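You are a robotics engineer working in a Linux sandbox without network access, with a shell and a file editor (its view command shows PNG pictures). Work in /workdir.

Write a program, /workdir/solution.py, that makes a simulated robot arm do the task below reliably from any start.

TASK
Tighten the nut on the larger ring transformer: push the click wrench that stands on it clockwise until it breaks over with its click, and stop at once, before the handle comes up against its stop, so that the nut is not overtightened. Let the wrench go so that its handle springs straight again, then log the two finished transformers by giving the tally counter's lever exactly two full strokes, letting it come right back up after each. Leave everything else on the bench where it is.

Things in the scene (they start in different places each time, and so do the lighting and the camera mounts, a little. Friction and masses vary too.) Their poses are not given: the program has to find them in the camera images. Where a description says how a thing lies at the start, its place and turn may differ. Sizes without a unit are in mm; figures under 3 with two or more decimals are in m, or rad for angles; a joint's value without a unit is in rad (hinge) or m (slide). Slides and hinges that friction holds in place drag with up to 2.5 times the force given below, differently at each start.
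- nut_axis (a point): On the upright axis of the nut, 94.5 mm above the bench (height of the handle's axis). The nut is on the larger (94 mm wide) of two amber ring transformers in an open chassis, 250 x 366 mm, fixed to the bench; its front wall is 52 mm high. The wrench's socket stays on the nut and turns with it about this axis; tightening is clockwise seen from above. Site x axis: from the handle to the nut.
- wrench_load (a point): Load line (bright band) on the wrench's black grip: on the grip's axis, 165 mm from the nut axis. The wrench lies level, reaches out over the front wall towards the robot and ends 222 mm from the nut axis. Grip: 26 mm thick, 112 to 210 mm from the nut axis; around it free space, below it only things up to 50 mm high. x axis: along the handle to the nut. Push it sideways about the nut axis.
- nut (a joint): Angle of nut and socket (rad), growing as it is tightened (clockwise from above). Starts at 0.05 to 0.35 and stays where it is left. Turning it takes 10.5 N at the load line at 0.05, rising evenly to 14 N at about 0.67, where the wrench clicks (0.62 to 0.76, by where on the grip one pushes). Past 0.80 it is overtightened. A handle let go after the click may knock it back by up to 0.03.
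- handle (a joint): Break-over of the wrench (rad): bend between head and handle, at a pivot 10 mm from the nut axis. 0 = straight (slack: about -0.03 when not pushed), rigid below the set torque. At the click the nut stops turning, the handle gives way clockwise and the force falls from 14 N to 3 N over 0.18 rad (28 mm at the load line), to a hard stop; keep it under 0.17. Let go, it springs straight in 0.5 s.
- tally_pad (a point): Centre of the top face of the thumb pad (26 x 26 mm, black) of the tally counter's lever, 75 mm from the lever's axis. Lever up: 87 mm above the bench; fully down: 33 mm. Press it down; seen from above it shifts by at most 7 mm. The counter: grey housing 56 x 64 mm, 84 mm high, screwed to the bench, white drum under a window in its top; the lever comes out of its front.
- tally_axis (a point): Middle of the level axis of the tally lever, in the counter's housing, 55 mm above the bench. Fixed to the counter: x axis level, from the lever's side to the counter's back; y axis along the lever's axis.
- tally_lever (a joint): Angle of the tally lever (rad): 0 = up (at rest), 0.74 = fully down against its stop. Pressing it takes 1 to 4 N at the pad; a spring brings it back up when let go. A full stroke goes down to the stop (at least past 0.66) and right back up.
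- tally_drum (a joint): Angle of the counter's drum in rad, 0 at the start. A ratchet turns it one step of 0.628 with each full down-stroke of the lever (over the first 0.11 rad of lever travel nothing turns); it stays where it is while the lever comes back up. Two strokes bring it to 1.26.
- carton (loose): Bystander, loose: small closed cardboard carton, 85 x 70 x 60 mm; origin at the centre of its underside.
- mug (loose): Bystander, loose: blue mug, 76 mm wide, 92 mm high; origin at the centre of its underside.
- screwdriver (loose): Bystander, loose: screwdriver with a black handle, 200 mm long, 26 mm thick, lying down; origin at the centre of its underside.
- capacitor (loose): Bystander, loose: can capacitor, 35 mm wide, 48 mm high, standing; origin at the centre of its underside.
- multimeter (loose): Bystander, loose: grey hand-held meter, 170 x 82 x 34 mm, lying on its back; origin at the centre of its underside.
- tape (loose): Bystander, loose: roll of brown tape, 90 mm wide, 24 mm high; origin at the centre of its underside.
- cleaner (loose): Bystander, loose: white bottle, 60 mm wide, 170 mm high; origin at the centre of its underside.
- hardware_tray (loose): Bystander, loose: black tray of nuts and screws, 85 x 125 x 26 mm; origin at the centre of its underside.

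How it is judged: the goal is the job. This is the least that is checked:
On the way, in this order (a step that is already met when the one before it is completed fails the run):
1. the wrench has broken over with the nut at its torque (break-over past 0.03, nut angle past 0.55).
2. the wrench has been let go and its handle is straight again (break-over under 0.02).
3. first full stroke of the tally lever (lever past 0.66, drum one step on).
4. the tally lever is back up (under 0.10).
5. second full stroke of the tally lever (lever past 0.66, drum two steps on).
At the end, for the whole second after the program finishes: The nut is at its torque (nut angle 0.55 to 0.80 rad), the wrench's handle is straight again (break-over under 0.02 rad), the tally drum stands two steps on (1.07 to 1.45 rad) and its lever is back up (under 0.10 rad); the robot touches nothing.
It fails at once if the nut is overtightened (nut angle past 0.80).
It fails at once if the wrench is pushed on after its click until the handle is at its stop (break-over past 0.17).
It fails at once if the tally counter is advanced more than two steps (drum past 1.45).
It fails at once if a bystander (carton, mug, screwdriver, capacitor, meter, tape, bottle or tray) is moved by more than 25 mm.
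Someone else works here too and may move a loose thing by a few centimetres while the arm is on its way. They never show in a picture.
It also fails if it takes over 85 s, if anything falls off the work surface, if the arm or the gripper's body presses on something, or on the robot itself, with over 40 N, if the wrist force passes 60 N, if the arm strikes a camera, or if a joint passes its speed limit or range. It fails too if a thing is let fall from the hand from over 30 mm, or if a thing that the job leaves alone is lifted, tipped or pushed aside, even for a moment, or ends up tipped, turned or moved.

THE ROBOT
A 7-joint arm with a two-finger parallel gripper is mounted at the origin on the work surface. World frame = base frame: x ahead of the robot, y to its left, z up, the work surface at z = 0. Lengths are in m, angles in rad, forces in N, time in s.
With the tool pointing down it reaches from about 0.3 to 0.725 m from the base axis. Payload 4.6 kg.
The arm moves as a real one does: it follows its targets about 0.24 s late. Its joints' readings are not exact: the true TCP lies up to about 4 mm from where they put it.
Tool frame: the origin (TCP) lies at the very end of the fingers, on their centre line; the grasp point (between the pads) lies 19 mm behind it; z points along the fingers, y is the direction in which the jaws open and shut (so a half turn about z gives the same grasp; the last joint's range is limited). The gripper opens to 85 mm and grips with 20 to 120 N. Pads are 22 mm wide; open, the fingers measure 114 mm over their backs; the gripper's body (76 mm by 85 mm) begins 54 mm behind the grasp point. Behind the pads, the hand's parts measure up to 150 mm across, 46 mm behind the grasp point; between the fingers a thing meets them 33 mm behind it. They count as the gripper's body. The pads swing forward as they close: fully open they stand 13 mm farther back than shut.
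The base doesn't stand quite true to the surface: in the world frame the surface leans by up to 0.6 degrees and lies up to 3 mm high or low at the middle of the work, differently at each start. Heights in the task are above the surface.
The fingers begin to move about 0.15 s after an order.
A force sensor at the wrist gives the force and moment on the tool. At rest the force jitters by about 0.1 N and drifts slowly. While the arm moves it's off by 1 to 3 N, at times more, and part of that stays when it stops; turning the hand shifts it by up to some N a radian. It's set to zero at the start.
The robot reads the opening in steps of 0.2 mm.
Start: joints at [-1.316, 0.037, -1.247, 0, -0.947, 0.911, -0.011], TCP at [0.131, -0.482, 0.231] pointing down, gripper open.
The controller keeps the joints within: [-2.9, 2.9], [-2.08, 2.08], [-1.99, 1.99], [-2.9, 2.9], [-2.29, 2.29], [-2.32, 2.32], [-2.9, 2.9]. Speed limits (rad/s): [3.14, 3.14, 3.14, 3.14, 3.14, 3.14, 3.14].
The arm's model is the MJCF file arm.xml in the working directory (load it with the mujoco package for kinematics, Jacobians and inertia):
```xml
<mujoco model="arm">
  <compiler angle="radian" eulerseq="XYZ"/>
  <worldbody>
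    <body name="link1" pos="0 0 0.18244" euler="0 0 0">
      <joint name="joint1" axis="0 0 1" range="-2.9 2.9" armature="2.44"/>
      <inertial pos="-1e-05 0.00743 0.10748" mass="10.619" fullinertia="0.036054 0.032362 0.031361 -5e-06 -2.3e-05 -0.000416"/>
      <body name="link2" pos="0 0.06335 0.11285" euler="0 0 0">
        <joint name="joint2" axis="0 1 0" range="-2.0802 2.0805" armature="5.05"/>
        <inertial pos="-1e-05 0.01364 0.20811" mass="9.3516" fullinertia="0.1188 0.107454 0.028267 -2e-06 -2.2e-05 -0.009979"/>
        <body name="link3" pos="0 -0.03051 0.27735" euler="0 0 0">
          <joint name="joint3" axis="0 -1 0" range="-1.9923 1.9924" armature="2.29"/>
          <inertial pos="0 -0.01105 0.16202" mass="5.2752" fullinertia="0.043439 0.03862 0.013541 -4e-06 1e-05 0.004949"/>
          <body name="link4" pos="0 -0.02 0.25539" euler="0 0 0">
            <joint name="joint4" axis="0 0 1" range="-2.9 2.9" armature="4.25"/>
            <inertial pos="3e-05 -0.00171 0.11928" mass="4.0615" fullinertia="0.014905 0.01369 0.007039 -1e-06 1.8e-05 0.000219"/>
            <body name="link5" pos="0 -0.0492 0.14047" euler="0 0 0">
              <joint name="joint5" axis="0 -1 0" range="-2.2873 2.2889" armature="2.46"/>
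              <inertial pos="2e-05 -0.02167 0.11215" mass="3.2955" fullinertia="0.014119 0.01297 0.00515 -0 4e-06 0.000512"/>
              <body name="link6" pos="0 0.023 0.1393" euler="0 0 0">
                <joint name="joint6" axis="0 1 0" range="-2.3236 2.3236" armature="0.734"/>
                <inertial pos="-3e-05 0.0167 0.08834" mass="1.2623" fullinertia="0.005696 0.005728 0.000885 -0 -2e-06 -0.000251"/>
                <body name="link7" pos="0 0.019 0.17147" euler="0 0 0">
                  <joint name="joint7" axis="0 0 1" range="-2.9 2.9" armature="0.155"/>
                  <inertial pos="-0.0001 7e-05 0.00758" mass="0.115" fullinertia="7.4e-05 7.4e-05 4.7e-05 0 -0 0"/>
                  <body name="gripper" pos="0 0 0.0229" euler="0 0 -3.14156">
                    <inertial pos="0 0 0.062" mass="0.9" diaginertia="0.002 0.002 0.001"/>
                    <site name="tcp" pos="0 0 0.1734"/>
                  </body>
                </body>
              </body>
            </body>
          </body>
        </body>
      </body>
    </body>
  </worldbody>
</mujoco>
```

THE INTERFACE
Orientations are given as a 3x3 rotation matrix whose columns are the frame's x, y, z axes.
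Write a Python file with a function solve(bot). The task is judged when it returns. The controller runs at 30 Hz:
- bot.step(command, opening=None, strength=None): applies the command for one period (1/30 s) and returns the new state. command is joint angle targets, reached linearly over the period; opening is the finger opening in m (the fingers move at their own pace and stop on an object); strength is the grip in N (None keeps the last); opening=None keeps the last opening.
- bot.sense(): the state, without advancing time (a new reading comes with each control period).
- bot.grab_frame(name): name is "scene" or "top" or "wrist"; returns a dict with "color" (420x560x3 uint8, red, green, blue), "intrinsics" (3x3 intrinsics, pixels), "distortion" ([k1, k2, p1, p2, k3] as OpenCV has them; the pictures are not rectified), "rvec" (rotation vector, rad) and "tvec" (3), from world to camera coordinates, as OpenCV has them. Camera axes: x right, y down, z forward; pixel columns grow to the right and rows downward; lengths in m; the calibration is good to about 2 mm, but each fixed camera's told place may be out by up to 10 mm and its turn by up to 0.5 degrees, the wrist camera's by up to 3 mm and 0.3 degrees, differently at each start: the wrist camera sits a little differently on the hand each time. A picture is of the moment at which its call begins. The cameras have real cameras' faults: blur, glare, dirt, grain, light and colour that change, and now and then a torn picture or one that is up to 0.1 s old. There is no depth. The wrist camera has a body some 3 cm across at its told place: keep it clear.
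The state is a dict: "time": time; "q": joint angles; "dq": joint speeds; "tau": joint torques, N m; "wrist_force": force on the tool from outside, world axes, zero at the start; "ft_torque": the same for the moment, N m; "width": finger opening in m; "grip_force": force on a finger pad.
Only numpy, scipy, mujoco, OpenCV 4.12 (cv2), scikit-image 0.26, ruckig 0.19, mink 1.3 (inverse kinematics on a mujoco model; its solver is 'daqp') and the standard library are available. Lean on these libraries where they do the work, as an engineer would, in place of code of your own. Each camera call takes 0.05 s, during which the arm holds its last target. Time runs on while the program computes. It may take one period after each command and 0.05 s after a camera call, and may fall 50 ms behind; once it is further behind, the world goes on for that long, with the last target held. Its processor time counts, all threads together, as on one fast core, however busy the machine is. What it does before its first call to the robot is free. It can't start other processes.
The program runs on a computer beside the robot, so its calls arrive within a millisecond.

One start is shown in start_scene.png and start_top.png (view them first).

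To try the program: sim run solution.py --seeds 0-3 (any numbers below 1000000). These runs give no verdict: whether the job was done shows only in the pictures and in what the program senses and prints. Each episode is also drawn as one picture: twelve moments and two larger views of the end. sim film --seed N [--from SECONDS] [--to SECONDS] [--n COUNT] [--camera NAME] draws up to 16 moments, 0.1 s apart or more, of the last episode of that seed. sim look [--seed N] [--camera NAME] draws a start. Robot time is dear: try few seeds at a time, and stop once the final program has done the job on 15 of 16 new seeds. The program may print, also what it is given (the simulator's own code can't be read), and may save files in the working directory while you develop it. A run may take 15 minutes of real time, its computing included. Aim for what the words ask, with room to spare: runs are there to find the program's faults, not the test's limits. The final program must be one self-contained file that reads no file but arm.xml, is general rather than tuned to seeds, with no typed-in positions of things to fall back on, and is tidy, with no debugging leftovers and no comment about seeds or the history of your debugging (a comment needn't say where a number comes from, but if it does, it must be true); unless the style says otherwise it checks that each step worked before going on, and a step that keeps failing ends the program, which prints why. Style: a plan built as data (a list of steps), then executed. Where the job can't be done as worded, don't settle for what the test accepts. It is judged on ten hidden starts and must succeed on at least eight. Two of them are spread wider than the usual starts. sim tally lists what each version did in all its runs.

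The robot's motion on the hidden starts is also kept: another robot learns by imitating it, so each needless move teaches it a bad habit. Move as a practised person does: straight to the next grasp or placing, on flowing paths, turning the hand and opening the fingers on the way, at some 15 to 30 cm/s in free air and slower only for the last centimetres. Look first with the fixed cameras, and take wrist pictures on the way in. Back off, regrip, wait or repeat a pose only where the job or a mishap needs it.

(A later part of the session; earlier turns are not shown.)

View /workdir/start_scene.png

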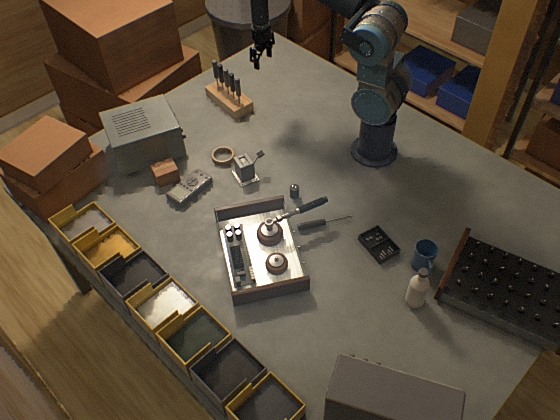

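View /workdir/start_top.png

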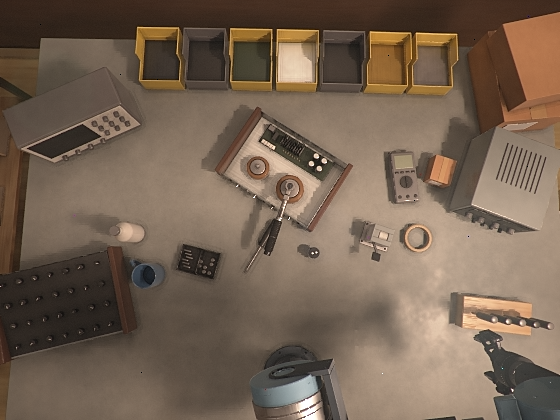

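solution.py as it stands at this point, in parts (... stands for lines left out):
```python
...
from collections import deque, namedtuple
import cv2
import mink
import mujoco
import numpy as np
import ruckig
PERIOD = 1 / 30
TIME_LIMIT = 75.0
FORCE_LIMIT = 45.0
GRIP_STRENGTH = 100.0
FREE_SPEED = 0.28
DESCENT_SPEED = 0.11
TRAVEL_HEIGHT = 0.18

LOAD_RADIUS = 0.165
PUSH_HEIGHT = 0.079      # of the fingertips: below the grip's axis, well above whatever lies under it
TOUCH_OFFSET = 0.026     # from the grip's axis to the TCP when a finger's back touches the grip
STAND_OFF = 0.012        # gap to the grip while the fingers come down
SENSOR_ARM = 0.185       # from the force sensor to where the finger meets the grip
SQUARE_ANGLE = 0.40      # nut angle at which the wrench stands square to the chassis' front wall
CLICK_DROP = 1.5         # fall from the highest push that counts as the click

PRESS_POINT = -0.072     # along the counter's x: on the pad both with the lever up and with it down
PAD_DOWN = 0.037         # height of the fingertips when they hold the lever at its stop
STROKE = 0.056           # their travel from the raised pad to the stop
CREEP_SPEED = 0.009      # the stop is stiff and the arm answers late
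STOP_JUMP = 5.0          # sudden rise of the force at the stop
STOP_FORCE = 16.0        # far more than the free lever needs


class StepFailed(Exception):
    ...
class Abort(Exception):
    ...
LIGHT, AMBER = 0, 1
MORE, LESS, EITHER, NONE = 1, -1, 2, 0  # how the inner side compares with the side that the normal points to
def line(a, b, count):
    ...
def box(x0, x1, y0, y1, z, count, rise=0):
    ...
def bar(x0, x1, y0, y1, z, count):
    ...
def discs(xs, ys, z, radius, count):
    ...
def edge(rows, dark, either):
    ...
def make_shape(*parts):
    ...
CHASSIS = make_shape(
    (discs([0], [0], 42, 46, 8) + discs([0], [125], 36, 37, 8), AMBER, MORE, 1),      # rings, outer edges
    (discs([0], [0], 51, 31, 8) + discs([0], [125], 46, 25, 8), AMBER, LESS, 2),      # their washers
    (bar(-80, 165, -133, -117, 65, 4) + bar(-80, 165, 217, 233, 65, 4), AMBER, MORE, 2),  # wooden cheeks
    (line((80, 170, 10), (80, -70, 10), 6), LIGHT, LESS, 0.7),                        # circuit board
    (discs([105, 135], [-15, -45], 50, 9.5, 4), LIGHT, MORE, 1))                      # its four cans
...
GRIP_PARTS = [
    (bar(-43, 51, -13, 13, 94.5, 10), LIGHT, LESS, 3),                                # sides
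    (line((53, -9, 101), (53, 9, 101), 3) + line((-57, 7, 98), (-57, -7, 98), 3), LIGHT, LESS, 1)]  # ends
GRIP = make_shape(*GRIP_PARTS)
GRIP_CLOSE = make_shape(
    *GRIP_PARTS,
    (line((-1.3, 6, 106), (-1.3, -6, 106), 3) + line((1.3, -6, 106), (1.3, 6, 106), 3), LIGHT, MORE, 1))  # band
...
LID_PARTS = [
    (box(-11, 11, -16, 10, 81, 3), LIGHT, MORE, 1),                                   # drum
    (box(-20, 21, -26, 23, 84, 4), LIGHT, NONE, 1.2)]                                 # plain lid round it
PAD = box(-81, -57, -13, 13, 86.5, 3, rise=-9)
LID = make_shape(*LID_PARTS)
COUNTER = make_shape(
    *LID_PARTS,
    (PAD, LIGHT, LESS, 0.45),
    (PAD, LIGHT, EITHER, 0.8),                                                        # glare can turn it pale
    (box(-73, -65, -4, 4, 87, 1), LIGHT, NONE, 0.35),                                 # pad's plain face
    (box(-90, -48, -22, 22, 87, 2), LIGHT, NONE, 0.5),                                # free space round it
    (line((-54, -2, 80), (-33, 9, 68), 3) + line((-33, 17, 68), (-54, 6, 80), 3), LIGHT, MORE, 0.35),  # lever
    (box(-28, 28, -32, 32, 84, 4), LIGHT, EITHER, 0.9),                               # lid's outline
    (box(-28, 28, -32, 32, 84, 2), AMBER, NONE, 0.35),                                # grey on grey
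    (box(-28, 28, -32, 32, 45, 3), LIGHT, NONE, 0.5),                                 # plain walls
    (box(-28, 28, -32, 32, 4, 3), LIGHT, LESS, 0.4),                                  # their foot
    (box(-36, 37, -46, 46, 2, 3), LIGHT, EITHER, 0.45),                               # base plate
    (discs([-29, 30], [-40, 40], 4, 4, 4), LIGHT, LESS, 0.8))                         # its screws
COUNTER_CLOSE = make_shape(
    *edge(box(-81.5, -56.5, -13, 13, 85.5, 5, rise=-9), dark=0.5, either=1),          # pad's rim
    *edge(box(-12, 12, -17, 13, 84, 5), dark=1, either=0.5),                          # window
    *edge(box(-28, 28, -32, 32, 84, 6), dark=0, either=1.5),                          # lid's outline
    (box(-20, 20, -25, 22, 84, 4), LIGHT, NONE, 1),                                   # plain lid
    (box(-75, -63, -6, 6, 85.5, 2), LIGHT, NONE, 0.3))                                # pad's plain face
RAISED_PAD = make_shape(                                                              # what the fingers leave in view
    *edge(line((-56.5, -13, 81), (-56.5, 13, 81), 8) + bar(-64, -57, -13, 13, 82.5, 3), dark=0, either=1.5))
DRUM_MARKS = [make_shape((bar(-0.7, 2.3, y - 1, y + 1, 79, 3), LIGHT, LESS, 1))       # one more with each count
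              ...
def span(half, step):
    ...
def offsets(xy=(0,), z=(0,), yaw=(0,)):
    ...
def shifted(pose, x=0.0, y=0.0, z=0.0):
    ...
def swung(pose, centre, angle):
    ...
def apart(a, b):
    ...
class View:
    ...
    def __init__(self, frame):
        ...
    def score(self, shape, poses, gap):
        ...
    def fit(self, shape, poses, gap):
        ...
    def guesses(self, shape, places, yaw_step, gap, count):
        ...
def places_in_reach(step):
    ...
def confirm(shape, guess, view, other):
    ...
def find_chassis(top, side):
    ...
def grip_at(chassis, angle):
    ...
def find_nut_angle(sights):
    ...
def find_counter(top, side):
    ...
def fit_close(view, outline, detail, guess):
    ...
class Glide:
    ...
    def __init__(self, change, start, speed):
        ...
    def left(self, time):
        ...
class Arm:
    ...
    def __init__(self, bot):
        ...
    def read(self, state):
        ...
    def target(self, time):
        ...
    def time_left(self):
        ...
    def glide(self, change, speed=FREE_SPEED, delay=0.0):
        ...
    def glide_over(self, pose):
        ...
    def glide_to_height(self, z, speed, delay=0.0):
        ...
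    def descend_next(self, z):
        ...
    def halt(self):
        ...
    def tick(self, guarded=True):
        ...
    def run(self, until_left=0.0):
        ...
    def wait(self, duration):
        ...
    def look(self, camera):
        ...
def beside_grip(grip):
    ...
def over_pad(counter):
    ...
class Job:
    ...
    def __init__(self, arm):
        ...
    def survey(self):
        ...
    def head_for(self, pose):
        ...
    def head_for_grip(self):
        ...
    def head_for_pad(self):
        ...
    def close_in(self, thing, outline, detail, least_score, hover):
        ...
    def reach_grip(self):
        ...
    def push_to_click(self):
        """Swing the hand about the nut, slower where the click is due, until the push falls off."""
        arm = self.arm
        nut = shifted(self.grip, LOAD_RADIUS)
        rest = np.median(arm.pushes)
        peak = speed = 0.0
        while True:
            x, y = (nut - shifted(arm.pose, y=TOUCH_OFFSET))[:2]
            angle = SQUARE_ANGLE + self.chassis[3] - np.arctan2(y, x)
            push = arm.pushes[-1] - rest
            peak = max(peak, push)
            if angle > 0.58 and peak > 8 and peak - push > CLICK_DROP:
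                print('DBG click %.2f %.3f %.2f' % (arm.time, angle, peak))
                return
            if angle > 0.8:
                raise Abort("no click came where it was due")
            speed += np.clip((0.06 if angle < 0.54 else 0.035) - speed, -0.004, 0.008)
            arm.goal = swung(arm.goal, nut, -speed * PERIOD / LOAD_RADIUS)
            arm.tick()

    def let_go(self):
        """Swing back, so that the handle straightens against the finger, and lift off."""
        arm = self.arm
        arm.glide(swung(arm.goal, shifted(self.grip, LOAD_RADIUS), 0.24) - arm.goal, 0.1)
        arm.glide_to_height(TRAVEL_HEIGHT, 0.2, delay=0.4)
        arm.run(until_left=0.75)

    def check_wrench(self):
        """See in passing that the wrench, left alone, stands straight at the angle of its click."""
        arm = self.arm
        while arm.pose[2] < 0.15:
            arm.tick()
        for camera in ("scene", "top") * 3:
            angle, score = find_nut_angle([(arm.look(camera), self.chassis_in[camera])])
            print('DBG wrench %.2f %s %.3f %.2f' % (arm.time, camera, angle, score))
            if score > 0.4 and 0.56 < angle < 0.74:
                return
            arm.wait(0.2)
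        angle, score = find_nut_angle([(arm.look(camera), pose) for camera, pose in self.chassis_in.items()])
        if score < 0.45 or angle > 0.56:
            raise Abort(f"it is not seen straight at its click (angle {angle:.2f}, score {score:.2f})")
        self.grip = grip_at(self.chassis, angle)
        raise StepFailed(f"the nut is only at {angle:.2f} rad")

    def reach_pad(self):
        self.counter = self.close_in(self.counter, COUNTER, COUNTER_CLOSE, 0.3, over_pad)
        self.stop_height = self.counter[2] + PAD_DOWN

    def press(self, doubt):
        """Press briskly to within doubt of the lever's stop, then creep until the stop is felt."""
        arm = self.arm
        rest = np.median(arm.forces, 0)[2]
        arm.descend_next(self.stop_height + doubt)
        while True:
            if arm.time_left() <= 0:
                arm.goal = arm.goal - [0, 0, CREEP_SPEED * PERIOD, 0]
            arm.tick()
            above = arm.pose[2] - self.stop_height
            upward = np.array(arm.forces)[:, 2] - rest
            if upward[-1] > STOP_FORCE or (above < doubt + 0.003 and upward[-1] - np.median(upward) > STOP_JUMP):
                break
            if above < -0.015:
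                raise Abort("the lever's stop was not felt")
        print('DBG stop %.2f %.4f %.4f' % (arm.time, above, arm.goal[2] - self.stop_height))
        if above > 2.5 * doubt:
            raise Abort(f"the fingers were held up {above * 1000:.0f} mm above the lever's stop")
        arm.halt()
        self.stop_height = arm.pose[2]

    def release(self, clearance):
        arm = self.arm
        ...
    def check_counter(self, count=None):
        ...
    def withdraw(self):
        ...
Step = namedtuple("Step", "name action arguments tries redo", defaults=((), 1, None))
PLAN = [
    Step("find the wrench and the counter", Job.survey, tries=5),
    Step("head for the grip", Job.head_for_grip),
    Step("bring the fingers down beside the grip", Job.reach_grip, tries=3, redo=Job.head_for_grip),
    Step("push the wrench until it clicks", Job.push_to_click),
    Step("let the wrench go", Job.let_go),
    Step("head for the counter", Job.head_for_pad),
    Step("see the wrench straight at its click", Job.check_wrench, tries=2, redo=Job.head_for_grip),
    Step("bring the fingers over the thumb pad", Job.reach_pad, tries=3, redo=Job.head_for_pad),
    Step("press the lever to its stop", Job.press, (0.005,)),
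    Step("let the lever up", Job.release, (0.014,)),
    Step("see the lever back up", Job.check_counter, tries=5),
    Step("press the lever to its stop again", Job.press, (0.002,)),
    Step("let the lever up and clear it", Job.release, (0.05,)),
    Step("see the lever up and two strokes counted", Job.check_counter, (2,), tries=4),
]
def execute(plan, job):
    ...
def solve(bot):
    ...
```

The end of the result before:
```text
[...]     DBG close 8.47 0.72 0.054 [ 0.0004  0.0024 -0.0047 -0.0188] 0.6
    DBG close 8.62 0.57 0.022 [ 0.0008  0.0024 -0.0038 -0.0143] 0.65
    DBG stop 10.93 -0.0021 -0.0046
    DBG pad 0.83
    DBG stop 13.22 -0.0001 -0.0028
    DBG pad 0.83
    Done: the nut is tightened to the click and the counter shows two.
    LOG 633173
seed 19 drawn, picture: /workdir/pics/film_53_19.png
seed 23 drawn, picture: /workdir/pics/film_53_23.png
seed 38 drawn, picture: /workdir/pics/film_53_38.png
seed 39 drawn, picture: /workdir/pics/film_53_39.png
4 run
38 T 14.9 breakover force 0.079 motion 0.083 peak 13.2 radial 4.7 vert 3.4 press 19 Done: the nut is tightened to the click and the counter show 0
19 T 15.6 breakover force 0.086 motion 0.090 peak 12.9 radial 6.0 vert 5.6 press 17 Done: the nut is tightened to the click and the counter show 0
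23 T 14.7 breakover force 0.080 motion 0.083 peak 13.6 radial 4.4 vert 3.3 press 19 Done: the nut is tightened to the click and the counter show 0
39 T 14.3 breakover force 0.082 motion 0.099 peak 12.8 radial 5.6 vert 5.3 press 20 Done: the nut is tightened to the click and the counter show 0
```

```bash
cd /workdir; python - <<'E'
s=open('solution.py').read()
s=s.replace("PAD_DOWN = 0.037 ","PAD_DOWN = 0.035 ").replace("PUSH_HEIGHT = 0.079","PUSH_HEIGHT = 0.077").replace("COUNTER_CLOSE, 0.3, over_pad","COUNTER_CLOSE, 0.26, over_pad")
s=''.join(l for l in s.splitlines(True) if 'DBG' not in l)
s=s.replace('''CLICK_DROP:
                return
''','''CLICK_DROP:
                break
''').replace('''            arm.goal = swung(arm.goal, nut, -speed * PERIOD / LOAD_RADIUS)
            arm.tick()

    def let_go(self):
        """Swing back, so that the handle straightens against the finger, and lift off."""
        arm = self.arm
        arm.glide(swung(arm.goal, shifted(self.grip, LOAD_RADIUS), 0.24) - arm.goal, 0.1)
        arm.glide_to_height(TRAVEL_HEIGHT, 0.2, delay=0.4)
''','''            arm.goal = swung(arm.goal, nut, -speed * PERIOD / LOAD_RADIUS)
            arm.tick()
        arm.glide(swung(arm.goal, nut, 0.24) - arm.goal, 0.1)  # turning back is the quickest way to stop
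        arm.wait(0.3)
        print(f"Click at {peak:.1f} N; the push fell to {min(arm.pushes) - rest:.1f} N before the hand turned back.")

    def let_go(self):
        """Lift off while the hand swings back and the handle straightens against the finger."""
        arm = self.arm
        arm.glide_to_height(TRAVEL_HEIGHT, 0.2, delay=0.1)
''').replace('''0.56 < angle < 0.74:
                return
''','''0.56 < angle < 0.74:
                print(f"The wrench is free and stands at {angle:.2f} rad.")
                return
''').replace('''        self.stop_height = arm.pose[2]

''','''        self.stop_height = arm.pose[2]
        print(f"Lever's stop felt {above * 1000:+.1f} mm from where it was expected.")

''')
open('solution.py','w').write(s)
E
cat solution.py; awk 'length>120' solution.py; sim run solution.py --seeds 1000-1003
```

```text
"""Tighten the transformer's nut to the wrench's click, then give the tally counter two strokes.

The shut fingers do both jobs. Things are found by matching small edge models, first in the two fixed cameras
and then in wrist pictures taken on the way in. The click and the lever's stop are felt with the force sensor.
A pose is (x, y, z, yaw); a thing's pose has the height of the bench under it as its z.
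"""
from collections import deque, namedtuple

import cv2
import mink
import mujoco
import numpy as np
import ruckig

PERIOD = 1 / 30
TIME_LIMIT = 75.0
FORCE_LIMIT = 45.0
GRIP_STRENGTH = 100.0
FREE_SPEED = 0.28
DESCENT_SPEED = 0.11
TRAVEL_HEIGHT = 0.18

LOAD_RADIUS = 0.165
PUSH_HEIGHT = 0.077      # of the fingertips: below the grip's axis, well above whatever lies under it
TOUCH_OFFSET = 0.026     # from the grip's axis to the TCP when a finger's back touches the grip
STAND_OFF = 0.012        # gap to the grip while the fingers come down
SENSOR_ARM = 0.185       # from the force sensor to where the finger meets the grip
SQUARE_ANGLE = 0.40      # nut angle at which the wrench stands square to the chassis' front wall
CLICK_DROP = 1.5         # fall from the highest push that counts as the click

PRESS_POINT = -0.072     # along the counter's x: on the pad both with the lever up and with it down
PAD_DOWN = 0.035         # height of the fingertips when they hold the lever at its stop
STROKE = 0.056           # their travel from the raised pad to the stop
CREEP_SPEED = 0.009      # the stop is stiff and the arm answers late
STOP_JUMP = 5.0          # sudden rise of the force at the stop
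STOP_FORCE = 16.0        # far more than the free lever needs


class StepFailed(Exception):
    """A step did not work, but may be tried again."""


class Abort(Exception):
    """Going on, or trying again, could do harm."""


# ---------------------------------------------------------------------------------------------------- shapes
# A shape is a table of edge samples in the thing's own frame. Each row holds a point (mm), the edge's level
# normal there, the picture channel to look at, the contrast expected and a weight.
LIGHT, AMBER = 0, 1
MORE, LESS, EITHER, NONE = 1, -1, 2, 0  # how the inner side compares with the side that the normal points to


def line(a, b, count):
    """Samples of the straight edge from a to b, with the inner side on its left."""
    a, b = np.array(a, float), np.array(b, float)
    normal = np.array([b[1] - a[1], a[0] - b[0]]) / np.linalg.norm((b - a)[:2])
    return [[*(a + (b - a) * (i + 0.5) / count), *normal] for i in range(count)]


def box(x0, x1, y0, y1, z, count, rise=0):
    """Samples round a rectangle whose middle lies at height z and which rises from x0 to x1."""
    corners = [(x0, y0, z - rise / 2), (x1, y0, z + rise / 2), (x1, y1, z + rise / 2), (x0, y1, z - rise / 2)]
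    return [row for i in range(4) for row in line(corners[i - 1], corners[i], count)]


def bar(x0, x1, y0, y1, z, count):
    """Samples of the two long sides of a bar that lies along x."""
    return line((x0, y0, z), (x1, y0, z), count) + line((x1, y1, z), (x0, y1, z), count)


def discs(xs, ys, z, radius, count):
    turns = (np.arange(count) + 0.5) * 2 * np.pi / count
    return [[x + radius * c, y + radius * s, z, c, s]
            for x in xs for y in ys for c, s in zip(np.cos(turns), np.sin(turns))]


def edge(rows, dark, either):
    """Parts for a clean edge: contrast across it, weighted as dark inside or either way, and none along it."""
    along = [[x, y, z, -ny, nx] for x, y, z, nx, ny in rows]
    return (rows, LIGHT, LESS, dark), (rows, LIGHT, EITHER, either), (along, LIGHT, NONE, 0.7)


def make_shape(*parts):
    """Join parts (samples, channel, contrast, weight of the whole part) into one table."""
    return np.array([[*row, channel, contrast, weight / len(rows)]
                     for rows, channel, contrast, weight in parts if weight for row in rows])


# Origin on the nut axis, x towards the back wall.
CHASSIS = make_shape(
    (discs([0], [0], 42, 46, 8) + discs([0], [125], 36, 37, 8), AMBER, MORE, 1),      # rings, outer edges
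    (discs([0], [0], 51, 31, 8) + discs([0], [125], 46, 25, 8), AMBER, LESS, 2),      # their washers
    (bar(-80, 165, -133, -117, 65, 4) + bar(-80, 165, 217, 233, 65, 4), AMBER, MORE, 2),  # wooden cheeks
    (line((80, 170, 10), (80, -70, 10), 6), LIGHT, LESS, 0.7),                        # circuit board
    (discs([105, 135], [-15, -45], 50, 9.5, 4), LIGHT, MORE, 1))                      # its four cans

# Origin under the load line, x from the handle to the nut.
GRIP_PARTS = [
    (bar(-43, 51, -13, 13, 94.5, 10), LIGHT, LESS, 3),                                # sides
    (line((53, -9, 101), (53, 9, 101), 3) + line((-57, 7, 98), (-57, -7, 98), 3), LIGHT, LESS, 1)]  # ends
GRIP = make_shape(*GRIP_PARTS)
GRIP_CLOSE = make_shape(
    *GRIP_PARTS,
    (line((-1.3, 6, 106), (-1.3, -6, 106), 3) + line((1.3, -6, 106), (1.3, 6, 106), 3), LIGHT, MORE, 1))  # band

# Origin under the middle of the housing, x towards its back; the lever is up.
LID_PARTS = [
    (box(-11, 11, -16, 10, 81, 3), LIGHT, MORE, 1),                                   # drum
    (box(-20, 21, -26, 23, 84, 4), LIGHT, NONE, 1.2)]                                 # plain lid round it
PAD = box(-81, -57, -13, 13, 86.5, 3, rise=-9)
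LID = make_shape(*LID_PARTS)
COUNTER = make_shape(
    *LID_PARTS,
    (PAD, LIGHT, LESS, 0.45),
    (PAD, LIGHT, EITHER, 0.8),                                                        # glare can turn it pale
    (box(-73, -65, -4, 4, 87, 1), LIGHT, NONE, 0.35),                                 # pad's plain face
    (box(-90, -48, -22, 22, 87, 2), LIGHT, NONE, 0.5),                                # free space round it
    (line((-54, -2, 80), (-33, 9, 68), 3) + line((-33, 17, 68), (-54, 6, 80), 3), LIGHT, MORE, 0.35),  # lever
    (box(-28, 28, -32, 32, 84, 4), LIGHT, EITHER, 0.9),                               # lid's outline
    (box(-28, 28, -32, 32, 84, 2), AMBER, NONE, 0.35),                                # grey on grey
    (box(-28, 28, -32, 32, 45, 3), LIGHT, NONE, 0.5),                                 # plain walls
    (box(-28, 28, -32, 32, 4, 3), LIGHT, LESS, 0.4),                                  # their foot
    (box(-36, 37, -46, 46, 2, 3), LIGHT, EITHER, 0.45),                               # base plate
    (discs([-29, 30], [-40, 40], 4, 4, 4), LIGHT, LESS, 0.8))                         # its screws
COUNTER_CLOSE = make_shape(
    *edge(box(-81.5, -56.5, -13, 13, 85.5, 5, rise=-9), dark=0.5, either=1),          # pad's rim
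    *edge(box(-12, 12, -17, 13, 84, 5), dark=1, either=0.5),                          # window
    *edge(box(-28, 28, -32, 32, 84, 6), dark=0, either=1.5),                          # lid's outline
    (box(-20, 20, -25, 22, 84, 4), LIGHT, NONE, 1),                                   # plain lid
    (box(-75, -63, -6, 6, 85.5, 2), LIGHT, NONE, 0.3))                                # pad's plain face
RAISED_PAD = make_shape(                                                              # what the fingers leave in view
    *edge(line((-56.5, -13, 81), (-56.5, 13, 81), 8) + bar(-64, -57, -13, 13, 82.5, 3), dark=0, either=1.5))
DRUM_MARKS = [make_shape((bar(-0.7, 2.3, y - 1, y + 1, 79, 3), LIGHT, LESS, 1))       # one more with each count
              for y in (-7.7, -3.1, 1.5)]


# ---------------------------------------------------------------------------------------------------- vision
def span(half, step):
    count = round(half / step)
    return np.arange(-count, count + 1) * step


def offsets(xy=(0,), z=(0,), yaw=(0,)):
    return np.stack(np.meshgrid(xy, xy, z, yaw, indexing="ij"), -1).reshape(-1, 4)


def shifted(pose, x=0.0, y=0.0, z=0.0):
    """The pose moved along its own axes."""
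    c, s = np.cos(pose[3]), np.sin(pose[3])
    return pose + [c * x - s * y, s * x + c * y, z, 0]


def swung(pose, centre, angle):
    """The pose turned anticlockwise about an upright axis through centre."""
    c, s = np.cos(angle), np.sin(angle)
    x, y = pose[:2] - centre[:2]
    return np.array([centre[0] + c * x - s * y, centre[1] + s * x + c * y, pose[2], pose[3] + angle])


def apart(a, b):
    return np.linalg.norm((a - b)[..., :2], axis=-1)


class View:
    """One picture, made ready for scoring shapes."""

    def __init__(self, frame):
        picture = frame["color"]
        if np.any(frame["distortion"]):
            picture = cv2.undistort(picture, frame["intrinsics"], frame["distortion"])
        self.projection = frame["intrinsics"] @ np.c_[cv2.Rodrigues(frame["rvec"])[0], frame["tvec"]]
        rgb = cv2.GaussianBlur(picture.astype(np.float32), (0, 0), 0.7)
        light = cv2.cvtColor(rgb, cv2.COLOR_RGB2GRAY) + 12
        self.channels = {LIGHT: cv2.log(light) / 0.15, AMBER: (rgb[..., 0] - rgb[..., 2]) / light / 0.25}

    def score(self, shape, poses, gap):
        """For each pose, how well (at most 1) the contrasts from gap inside to gap outside the edges agree."""
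        x, y, z, yaw = poses.T
        terms = np.stack([np.cos(yaw), np.sin(yaw), x, y, z, np.ones_like(x)], 1).astype(np.float32)
        total = np.zeros(len(poses), np.float32)
        for channel in np.unique(shape[:, 5]):
            rows = shape[shape[:, 5] == channel]
            points, across = rows[:, :3] / 1000, gap * np.c_[rows[:, 3:5], np.zeros(len(rows))]
            px, py, pz = np.vstack([points - across, points + across]).T
            one = np.ones_like(px)
            # Homogeneous pixel coordinates are linear in the terms of a pose.
            u, v, w = (np.array([a * px + b * py, b * px - a * py, a * one, b * one, c * one, c * pz + d], np.float32)
                       for a, b, c, d in self.projection)
            contrast, weight = rows[:, 6], rows[:, 7]
            signed = (weight * contrast * (abs(contrast) == 1)).astype(np.float32)
            unsigned = (weight * (contrast == EITHER) - weight * (contrast == NONE)).astype(np.float32)
            for i in range(0, len(poses), 500):
                batch = terms[i:i + 500]
                depth = batch @ w
                seen = cv2.remap(self.channels[channel], batch @ u / depth, batch @ v / depth, cv2.INTER_LINEAR,
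                                 borderMode=cv2.BORDER_REPLICATE)
                step = seen[:, :len(rows)] - seen[:, len(rows):]
                step /= np.sqrt(1 + step * step)
                total[i:i + 500] += step @ signed + abs(step) @ unsigned
        return total / shape[shape[:, 6] != NONE, 7].sum()

    def fit(self, shape, poses, gap):
        """The middle of the best-scoring cluster of poses, and its score."""
        scores = self.score(shape, poses, gap)
        weights = np.exp((scores - scores.max()) / 0.02) * (apart(poses, poses[scores.argmax()]) < 3 * gap)
        return weights @ poses / weights.sum(), float(scores.max())

    def guesses(self, shape, places, yaw_step, gap, count):
        """The best few poses, apart from each other, over these places and all turns that face the robot."""
        poses = (places[:, None] + offsets(yaw=span(1.2, yaw_step))).reshape(-1, 4)
        scores = self.score(shape, poses, gap)
        found = []
        for _ in range(count):
            found.append(poses[scores.argmax()])
            scores[apart(poses, found[-1]) < 0.025] = -np.inf
        return found


def places_in_reach(step):
    places = offsets(xy=span(0.85, step))
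    radius = apart(places, 0)
    return places[(places[:, 0] > 0.2) & (radius > 0.3) & (radius < 0.85)]


def confirm(shape, guess, view, other):
    """Refit a guess in its own view and in the other, which may disagree by the cameras' mounting errors."""
    here, score_here = view.fit(shape, guess + offsets(span(0.008, 0.002), yaw=span(0.08, 0.02)), 0.004)
    there, _ = other.fit(shape, here + offsets(span(0.039, 0.003), yaw=span(0.04, 0.04)), 0.004)
    there, score_there = other.fit(shape, there + offsets(span(0.003, 0.0015), yaw=span(0.04, 0.02)), 0.004)
    return (score_here + score_there) / 2, (here, there)


def find_chassis(top, side):
    """The chassis' score and its pose in each view."""
    guesses = top.guesses(CHASSIS, places_in_reach(0.014), 0.12, 0.009, 3)
    return max((confirm(CHASSIS, guess, top, side) for guess in guesses), key=lambda fit: fit[0])


def grip_at(chassis, angle):
    """The grip's pose when the wrench stands straight at this nut angle."""
    return shifted(chassis + [0, 0, 0, SQUARE_ANGLE - angle], -LOAD_RADIUS)


def find_nut_angle(sights):
    """The angle at which the wrench stands, and its score, from pairs (view, the chassis' pose in it)."""
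    angles = np.arange(-0.15, 1.0, 0.008)
    scores = np.mean([view.score(GRIP, np.array([grip_at(chassis, angle) for angle in angles]), 0.005)
                      for view, chassis in sights], 0)
    return angles[scores.argmax()], scores.max()


def find_counter(top, side):
    """The counter's score and pose. Either view may propose it, as glare can hide it in one."""
    places, fits = places_in_reach(0.004), []
    for view, other in (top, side), (side, top):
        lid = np.max([view.score(LID, places + turn, 0.004) for turn in offsets(yaw=(-0.55, 0, 0.55))], 0)
        likely = places[np.argsort(-lid)[:800]]
        fits += [confirm(COUNTER, guess, view, other) for guess in view.guesses(COUNTER, likely, 0.08, 0.004, 4)]
    score, poses = max(fits, key=lambda fit: fit[0])
    return score, np.mean(poses, 0)


def fit_close(view, outline, detail, guess):
    """A thing's pose in a wrist picture, from a guess that may be some centimetres out, and its score."""
    fits = []
    for shape, gap in (outline, 0.004), (detail, 0.002):
        pose, _ = view.fit(shape, guess + offsets(span(0.028, gap), yaw=span(0.12, 0.04)), gap)
        pose, _ = view.fit(detail, pose + offsets(span(0.0045, 0.0015), span(0.012, 0.006), span(0.05, 0.025)), 0.002)
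        fine = offsets(span(0.0014, 0.0007), span(0.006, 0.002), span(0.02, 0.01))
        fits.append(view.fit(detail, pose + fine, 0.0012))
    return max(fits, key=lambda fit: fit[1])


# ---------------------------------------------------------------------------------------------------- motion
class Glide:
    """A straight, jerk-limited change of pose. Glides that overlap in time add up to a flowing path."""

    def __init__(self, change, start, speed):
        self.change, self.start = change, start
        self.length = max(np.linalg.norm(change[:3]), 0.2 * abs(change[3]), 1e-6)
        request = ruckig.InputParameter(1)
        request.target_position = [self.length]
        request.max_velocity, request.max_acceleration, request.max_jerk = [speed], [0.8], [6.4]
        self.profile = ruckig.Trajectory(1)
        ruckig.Ruckig(1).calculate(request, self.profile)
        self.duration = self.profile.duration

    def left(self, time):
        done = self.profile.at_time(float(np.clip(time - self.start, 0, self.duration)))[0][0]
        return self.change * (1 - done / self.length)
< truncated lines 292-322 >
...f target(self, time):
        return self.goal - sum(glide.left(time) for glide in self.glides)

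    def time_left(self):
        return max((glide.start + glide.duration - self.time for glide in self.glides), default=0.0)

    def glide(self, change, speed=FREE_SPEED, delay=0.0):
        self.glides.append(Glide(np.array(change, float), self.time + delay, speed))
        self.goal = self.goal + change

    def glide_over(self, pose):
        self.glide((pose - self.goal) * [1, 1, 0, 1])

    def glide_to_height(self, z, speed, delay=0.0):
        self.glide([0, 0, z - self.goal[2], 0], speed, delay)

    def descend_next(self, z):
        """Go down to this height, setting off as the present glides slow down."""
        self.glide_to_height(z, DESCENT_SPEED, delay=max(self.time_left() - 0.27, 0))

    def halt(self):
        """Drop all glides, and stop pressing down."""
        self.goal, self.glides = self.target(self.time), []
        self.goal[2] = self.pose[2] + 0.002

    def tick(self, guarded=True):
        self.time = self.bot.sense()["time"]
        self.glides = [glide for glide in self.glides if glide.start + glide.duration > self.time]
        *position, yaw = self.target(self.time + PERIOD)
        down = mink.SO3.from_z_radians(yaw) @ mink.SO3.from_x_radians(np.pi)
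        self.hand_task.set_target(mink.SE3.from_rotation_and_translation(down, np.array(position)))
        for _ in range(2):
            change = mink.solve_ik(self.ik, [self.hand_task, self.posture_task], 1.0, "daqp", 1e-6, limits=self.limits)
            self.ik.integrate_inplace(change, 1.0)
        self.read(self.bot.step(self.ik.q, 0.0, GRIP_STRENGTH))
        if guarded and np.linalg.norm(self.forces[-1]) > FORCE_LIMIT:
            raise Abort("the hand met an unexpected force")
        if guarded and self.time > TIME_LIMIT:
            raise Abort("time is running out")

    def run(self, until_left=0.0):
        while self.time_left() > until_left:
            self.tick()

    def wait(self, duration):
        for _ in range(round(duration / PERIOD)):
            self.tick()

    def look(self, camera):
        return View(self.bot.grab_frame(camera))


# ---------------------------------------------------------------------------------------------------- steps
def beside_grip(grip):
    return shifted(grip, y=-TOUCH_OFFSET - STAND_OFF, z=0.125)


def over_pad(counter):
    return shifted(counter, PRESS_POINT, z=PAD_DOWN + STROKE + 0.02)


class Job:
    """The steps of the plan, and what they have learnt about the bench."""

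    def __init__(self, arm):
        self.arm = arm
        self.chassis = self.grip = self.counter = self.stop_height = None
        self.chassis_in = {}

    def survey(self):
        top, side = self.arm.look("top"), self.arm.look("scene")
        chassis_score, poses = find_chassis(top, side)
        angle, wrench_score = find_nut_angle(zip((top, side), poses))
        counter_score, self.counter = find_counter(top, side)
        self.chassis_in = dict(zip(("top", "scene"), poses))
        self.chassis = np.mean(poses, 0)
        self.grip = grip_at(self.chassis, angle)
        self.arm.tick()
        for name, score, least in (("chassis", chassis_score, 0.35), ("wrench", wrench_score, 0.45),
                                   ("counter", counter_score, 0.25)):
            if score < least:
                raise StepFailed(f"the fixed cameras do not show the {name} (score {score:.2f})")

    def head_for(self, pose):
        """Set off for this pose at travel height, rising first if the hand is low."""
        arm = self.arm
        if arm.goal[2] < TRAVEL_HEIGHT - 0.001:
            arm.glide_to_height(TRAVEL_HEIGHT, 0.2)
            arm.run(until_left=0.2)
        elif arm.goal[2] > TRAVEL_HEIGHT + 0.001:
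            arm.glide_to_height(TRAVEL_HEIGHT, 0.04, delay=0.5)
        arm.glide_over(pose)

    def head_for_grip(self):
        self.head_for(beside_grip(self.grip))

    def head_for_pad(self):
        self.head_for(over_pad(self.counter))

    def close_in(self, thing, outline, detail, least_score, hover):
        """Steer to hover(thing) by wrist pictures on the way; return the thing's pose once it is sure.

        A picture may be old, which shifts the fit by the way travelled since. So a fit only counts when an
        earlier one agrees with it, and the last one has to be from close by, where the hand is slow.
        """
        arm = self.arm
        deadline, fits = arm.time + arm.time_left() + 1.5, []
        while apart(arm.pose, arm.goal) > 0.095 and arm.time < deadline:
            arm.tick()
        while arm.time < deadline:
            pose, score = fit_close(arm.look("wrist"), outline, detail, thing)
            if score > least_score:
                if not fits:
                    arm.glide_to_height(hover(thing)[2], DESCENT_SPEED)
                if any(apart(hover(pose), hover(fit)) < 0.003 and abs(pose[2] - fit[2]) < 0.006 for fit in fits):
                    close = apart(arm.pose, arm.goal) < 0.04
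                    arm.glide_over(hover(pose))
                    if close:
                        return pose
                fits.append(pose)
            arm.wait(0.1)
        raise StepFailed("the wrist pictures do not show it where the fixed cameras did")

    def reach_grip(self):
        self.grip = self.close_in(self.grip, GRIP, GRIP_CLOSE, 0.55, beside_grip)
        self.arm.descend_next(self.grip[2] + PUSH_HEIGHT)
        while self.arm.time_left() > 0.1:
            self.arm.tick()
            if self.arm.forces[-1][2] > STOP_FORCE:
                self.arm.halt()
                raise StepFailed("the fingers came down on something")

    def push_to_click(self):
        """Swing the hand about the nut, slower where the click is due, until the push falls off."""
        arm = self.arm
        nut = shifted(self.grip, LOAD_RADIUS)
        rest = np.median(arm.pushes)
        peak = speed = 0.0
        while True:
            x, y = (nut - shifted(arm.pose, y=TOUCH_OFFSET))[:2]
            angle = SQUARE_ANGLE + self.chassis[3] - np.arctan2(y, x)
            push = arm.pushes[-1] - rest
            peak = max(peak, push)
            if angle > 0.58 and peak > 8 and peak - push > CLICK_DROP:
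                break
            if angle > 0.8:
                raise Abort("no click came where it was due")
            speed += np.clip((0.06 if angle < 0.54 else 0.035) - speed, -0.004, 0.008)
            arm.goal = swung(arm.goal, nut, -speed * PERIOD / LOAD_RADIUS)
            arm.tick()
        arm.glide(swung(arm.goal, nut, 0.24) - arm.goal, 0.1)  # turning back is the quickest way to stop
        arm.wait(0.3)
        print(f"Click at {peak:.1f} N; the push fell to {min(arm.pushes) - rest:.1f} N before the hand turned back.")

    def let_go(self):
        """Lift off while the hand swings back and the handle straightens against the finger."""
        arm = self.arm
        arm.glide_to_height(TRAVEL_HEIGHT, 0.2, delay=0.1)
        arm.run(until_left=0.75)

    def check_wrench(self):
        """See in passing that the wrench, left alone, stands straight at the angle of its click."""
        arm = self.arm
        while arm.pose[2] < 0.15:
            arm.tick()
        for camera in ("scene", "top") * 3:
            angle, score = find_nut_angle([(arm.look(camera), self.chassis_in[camera])])
            if score > 0.4 and 0.56 < angle < 0.74:
                print(f"The wrench is free and stands at {angle:.2f} rad.")
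                return
            arm.wait(0.2)
        angle, score = find_nut_angle([(arm.look(camera), pose) for camera, pose in self.chassis_in.items()])
        if score < 0.45 or angle > 0.56:
            raise Abort(f"it is not seen straight at its click (angle {angle:.2f}, score {score:.2f})")
        self.grip = grip_at(self.chassis, angle)
        raise StepFailed(f"the nut is only at {angle:.2f} rad")

    def reach_pad(self):
        self.counter = self.close_in(self.counter, COUNTER, COUNTER_CLOSE, 0.26, over_pad)
        self.stop_height = self.counter[2] + PAD_DOWN

    def press(self, doubt):
        """Press briskly to within doubt of the lever's stop, then creep until the stop is felt."""
        arm = self.arm
        rest = np.median(arm.forces, 0)[2]
        arm.descend_next(self.stop_height + doubt)
        while True:
            if arm.time_left() <= 0:
                arm.goal = arm.goal - [0, 0, CREEP_SPEED * PERIOD, 0]
            arm.tick()
            above = arm.pose[2] - self.stop_height
            upward = np.array(arm.forces)[:, 2] - rest
            if upward[-1] > STOP_FORCE or (above < doubt + 0.003 and upward[-1] - np.median(upward) > STOP_JUMP):
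                break
            if above < -0.015:
                raise Abort("the lever's stop was not felt")
        if above > 2.5 * doubt:
            raise Abort(f"the fingers were held up {above * 1000:.0f} mm above the lever's stop")
        arm.halt()
        self.stop_height = arm.pose[2]
        print(f"Lever's stop felt {above * 1000:+.1f} mm from where it was expected.")

    def release(self, clearance):
        arm = self.arm
        arm.glide_to_height(self.stop_height + STROKE + clearance, 0.15)
        arm.run()
        arm.wait(0.1)

    def check_counter(self, count=None):
        """See that the lever is up and, if a count is given, that the drum shows that many marks."""
        arm = self.arm
        view = arm.look("wrist")
        _, pad_score = view.fit(RAISED_PAD, self.counter + offsets(span(0.003, 0.0005)), 0.0012)
        fault = None if pad_score > 0.25 else "the pad is not seen at its top"
        if count is not None:
            pose, _ = fit_close(view, COUNTER, COUNTER_CLOSE, self.counter)
            marks = sum(view.fit(mark, pose + offsets(span(0.0012, 0.0004)), 0.0011)[1] > 0.4 for mark in DRUM_MARKS)
            if marks != count:
                fault = f"the drum shows {marks}"
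        if fault:
            arm.glide_to_height(arm.goal[2] + 0.012, DESCENT_SPEED)  # for a different view
            arm.wait(0.5)
            raise StepFailed(fault)

    def withdraw(self):
        """Lift the hand clear after a failure."""
        arm = self.arm
        arm.goal, arm.glides = arm.pose.copy(), []
        arm.glide_to_height(max(arm.pose[2], TRAVEL_HEIGHT), 0.15)
        while arm.time_left() > 0:
            arm.tick(guarded=False)


# ---------------------------------------------------------------------------------------------------- plan
# A step that fails is tried up to `tries` times in all, from the step with the action `redo` if it names one.
# A push or a stroke is never simply repeated: that could overrun the wrench or count once too often.
Step = namedtuple("Step", "name action arguments tries redo", defaults=((), 1, None))

PLAN = [
    Step("find the wrench and the counter", Job.survey, tries=5),
    Step("head for the grip", Job.head_for_grip),
    Step("bring the fingers down beside the grip", Job.reach_grip, tries=3, redo=Job.head_for_grip),
    Step("push the wrench until it clicks", Job.push_to_click),
    Step("let the wrench go", Job.let_go),
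    Step("head for the counter", Job.head_for_pad),
    Step("see the wrench straight at its click", Job.check_wrench, tries=2, redo=Job.head_for_grip),
    Step("bring the fingers over the thumb pad", Job.reach_pad, tries=3, redo=Job.head_for_pad),
    Step("press the lever to its stop", Job.press, (0.005,)),
    Step("let the lever up", Job.release, (0.014,)),
    Step("see the lever back up", Job.check_counter, tries=5),
    Step("press the lever to its stop again", Job.press, (0.002,)),
    Step("let the lever up and clear it", Job.release, (0.05,)),
    Step("see the lever up and two strokes counted", Job.check_counter, (2,), tries=4),
]


def execute(plan, job):
    """Run the plan; return None if it all worked, or else why it ended."""
    failures = [0] * len(plan)
    index = 0
    while index < len(plan):
        step = plan[index]
        try:
            step.action(job, *step.arguments)
            index += 1
        except (StepFailed, Abort) as failure:
            failures[index] += 1
            if isinstance(failure, Abort) or failures[index] == step.tries:
                return f"could not {step.name}: {failure}"
            print(f"Trying again to {step.name}: {failure}.")
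            if step.redo:
                index = [other.action for other in plan].index(step.redo)
    return None


def solve(bot):
    cv2.setNumThreads(1)
    job = Job(Arm(bot))
    failure = execute(PLAN, job)
    if failure:
        print(f"Stopped: {failure}.")
        job.withdraw()
    else:
        print("Done: the nut is tightened to the click and the counter shows two.")
seed 1000: ran (16.13 s, 0.25 s of it while the program computed)
  peaks (forces smoothed over 0.04 s; joint_speed as a share of its limit): {'wrist_N': 21.46, 'joint_speed': 0.3}
  printed:
    Click at 12.8 N; the push fell to 7.8 N before the hand turned back.
    The wrench is free and stands at 0.64 rad.
    Lever's stop felt -4.4 mm from where it was expected.
    Lever's stop felt -0.2 mm from where it was expected.
    Done: the nut is tightened to the click and the counter shows two.
seed 1001: ran (15.35 s, 0.27 s of it while the program computed)
  peaks (forces smoothed over 0.04 s; joint_speed as a share of its limit): {'wrist_N': 20.38, 'joint_speed': 0.2}
  printed:
    Click at 14.9 N; the push fell to 10.3 N before the hand turned back.
    The wrench is free and stands at 0.69 rad.
    Lever's stop felt +1.2 mm from where it was expected.
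    Lever's stop felt +0.1 mm from where it was expected.
    Done: the nut is tightened to the click and the counter shows two.
seed 1002: ran (15.81 s, 0.26 s of it while the program computed)
  peaks (forces smoothed over 0.04 s; joint_speed as a share of its limit): {'wrist_N': 19.58, 'joint_speed': 0.24}
  printed:
    Click at 12.9 N; the push fell to 8.1 N before the hand turned back.
    The wrench is free and stands at 0.65 rad.
    Lever's stop felt -0.8 mm from where it was expected.
    Lever's stop felt -0.2 mm from where it was expected.
    Done: the nut is tightened to the click and the counter shows two.
seed 1003: ran (15.67 s, 0.26 s of it while the program computed)
  peaks (forces smoothed over 0.04 s; joint_speed as a share of its limit): {'wrist_N': 18.18, 'joint_speed': 0.33}
  printed:
    Click at 13.1 N; the push fell to 8.2 N before the hand turned back.
    The wrench is free and stands at 0.65 rad.
    Lever's stop felt +2.2 mm from where it was expected.
    Lever's stop felt -0.1 mm from where it was expected.
    Done: the nut is tightened to the click and the counter shows two.
seed 1000 drawn, picture: /workdir/pics/film_57_1000.png
seed 1001 drawn, picture: /workdir/pics/film_57_1001.png
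seed 1002 drawn, picture: /workdir/pics/film_57_1002.png
seed 1003 drawn, picture: /workdir/pics/film_57_1003.png
4 run
```

View /workdir/pics/film_57_1001.png

```bash
cd /workdir; sim run solution.py --seeds 1004-1009 | grep -v -e drawn -e printed
```

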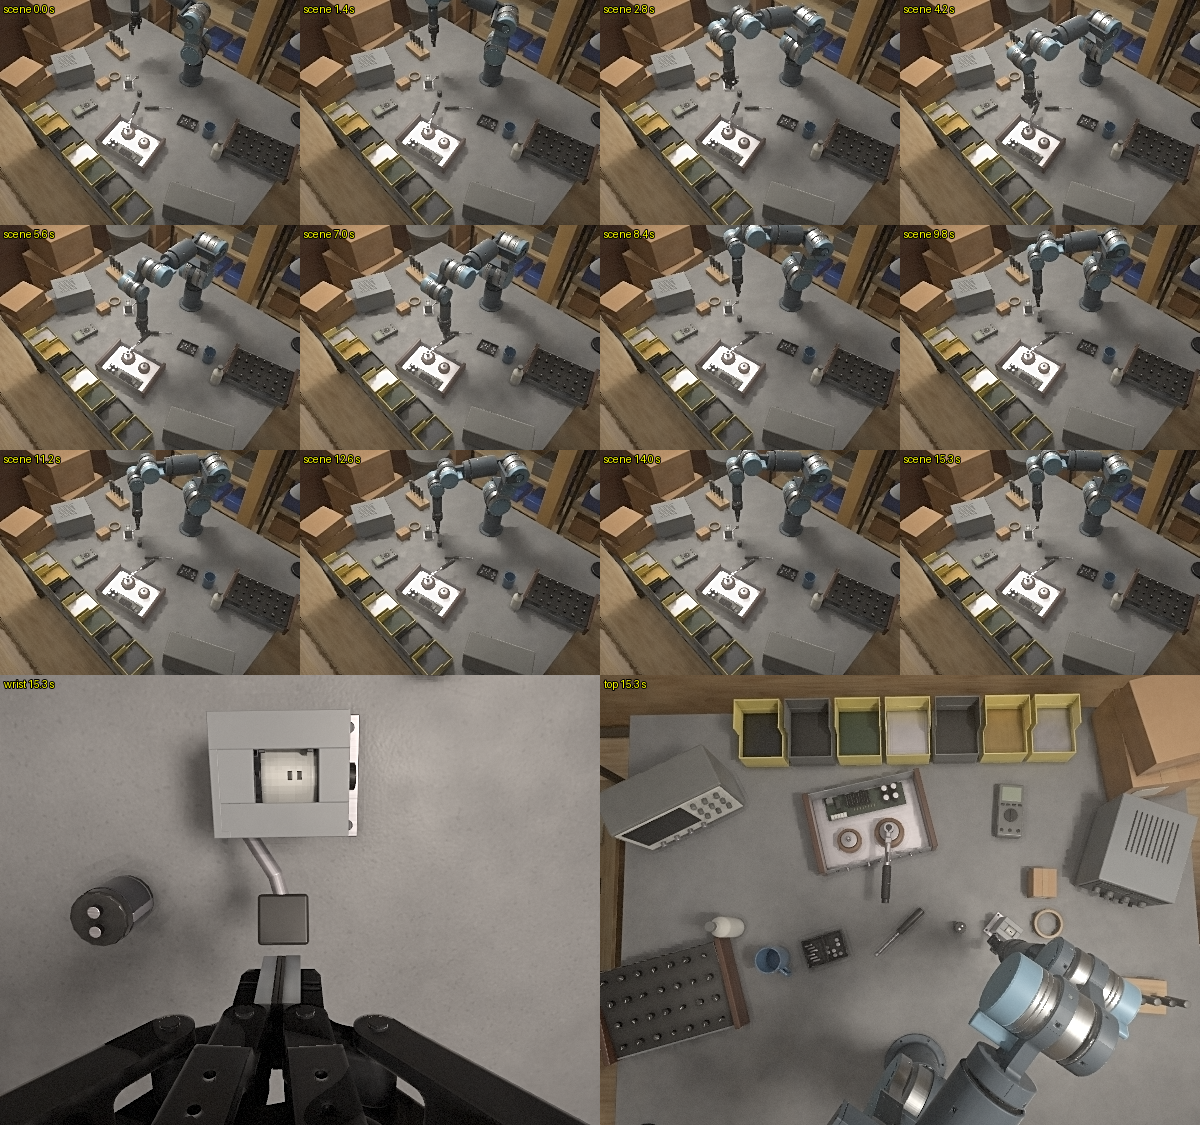

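```text
seed 1004: ran (16.61 s, 0.29 s of it while the program computed)
  peaks (forces smoothed over 0.04 s; joint_speed as a share of its limit): {'wrist_N': 18.11, 'joint_speed': 0.24}
    Click at 12.6 N; the push fell to 8.0 N before the hand turned back.
    The wrench is free and stands at 0.69 rad.
    Lever's stop felt -3.3 mm from where it was expected.
    Lever's stop felt +0.2 mm from where it was expected.
    Done: the nut is tightened to the click and the counter shows two.
seed 1005: ran (15.95 s, 0.28 s of it while the program computed)
  peaks (forces smoothed over 0.04 s; joint_speed as a share of its limit): {'wrist_N': 19.09, 'joint_speed': 0.29}
    Click at 13.7 N; the push fell to 8.4 N before the hand turned back.
    The wrench is free and stands at 0.65 rad.
    Lever's stop felt -1.4 mm from where it was expected.
    Lever's stop felt +0.0 mm from where it was expected.
    Done: the nut is tightened to the click and the counter shows two.
seed 1006: ran (15.41 s, 0.29 s of it while the program computed)
  peaks (forces smoothed over 0.04 s; joint_speed as a share of its limit): {'wrist_N': 22.37, 'joint_speed': 0.28}
    Click at 12.8 N; the push fell to 7.9 N before the hand turned back.
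    The wrench is free and stands at 0.67 rad.
    Lever's stop felt +4.1 mm from where it was expected.
    Lever's stop felt -0.1 mm from where it was expected.
    Done: the nut is tightened to the click and the counter shows two.
seed 1007: ran (16.4 s, 0.28 s of it while the program computed)
  peaks (forces smoothed over 0.04 s; joint_speed as a share of its limit): {'wrist_N': 21.54, 'joint_speed': 0.29}
    Click at 13.0 N; the push fell to 7.8 N before the hand turned back.
    The wrench is free and stands at 0.64 rad.
    Lever's stop felt +3.4 mm from where it was expected.
    Lever's stop felt +0.1 mm from where it was expected.
    Done: the nut is tightened to the click and the counter shows two.
seed 1008: ran (14.98 s, 0.25 s of it while the program computed)
  peaks (forces smoothed over 0.04 s; joint_speed as a share of its limit): {'wrist_N': 20.29, 'joint_speed': 0.34}
    Click at 12.0 N; the push fell to 7.6 N before the hand turned back.
    The wrench is free and stands at 0.68 rad.
    Lever's stop felt -3.2 mm from where it was expected.
    Lever's stop felt -0.0 mm from where it was expected.
    Done: the nut is tightened to the click and the counter shows two.
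seed 1009: ran (14.32 s, 0.28 s of it while the program computed)
  peaks (forces smoothed over 0.04 s; joint_speed as a share of its limit): {'wrist_N': 20.31, 'joint_speed': 0.23}
    Click at 12.3 N; the push fell to 7.8 N before the hand turned back.
    The wrench is free and stands at 0.63 rad.
    Lever's stop felt -0.7 mm from where it was expected.
    Lever's stop felt -0.0 mm from where it was expected.
    Done: the nut is tightened to the click and the counter shows two.
6 run
```

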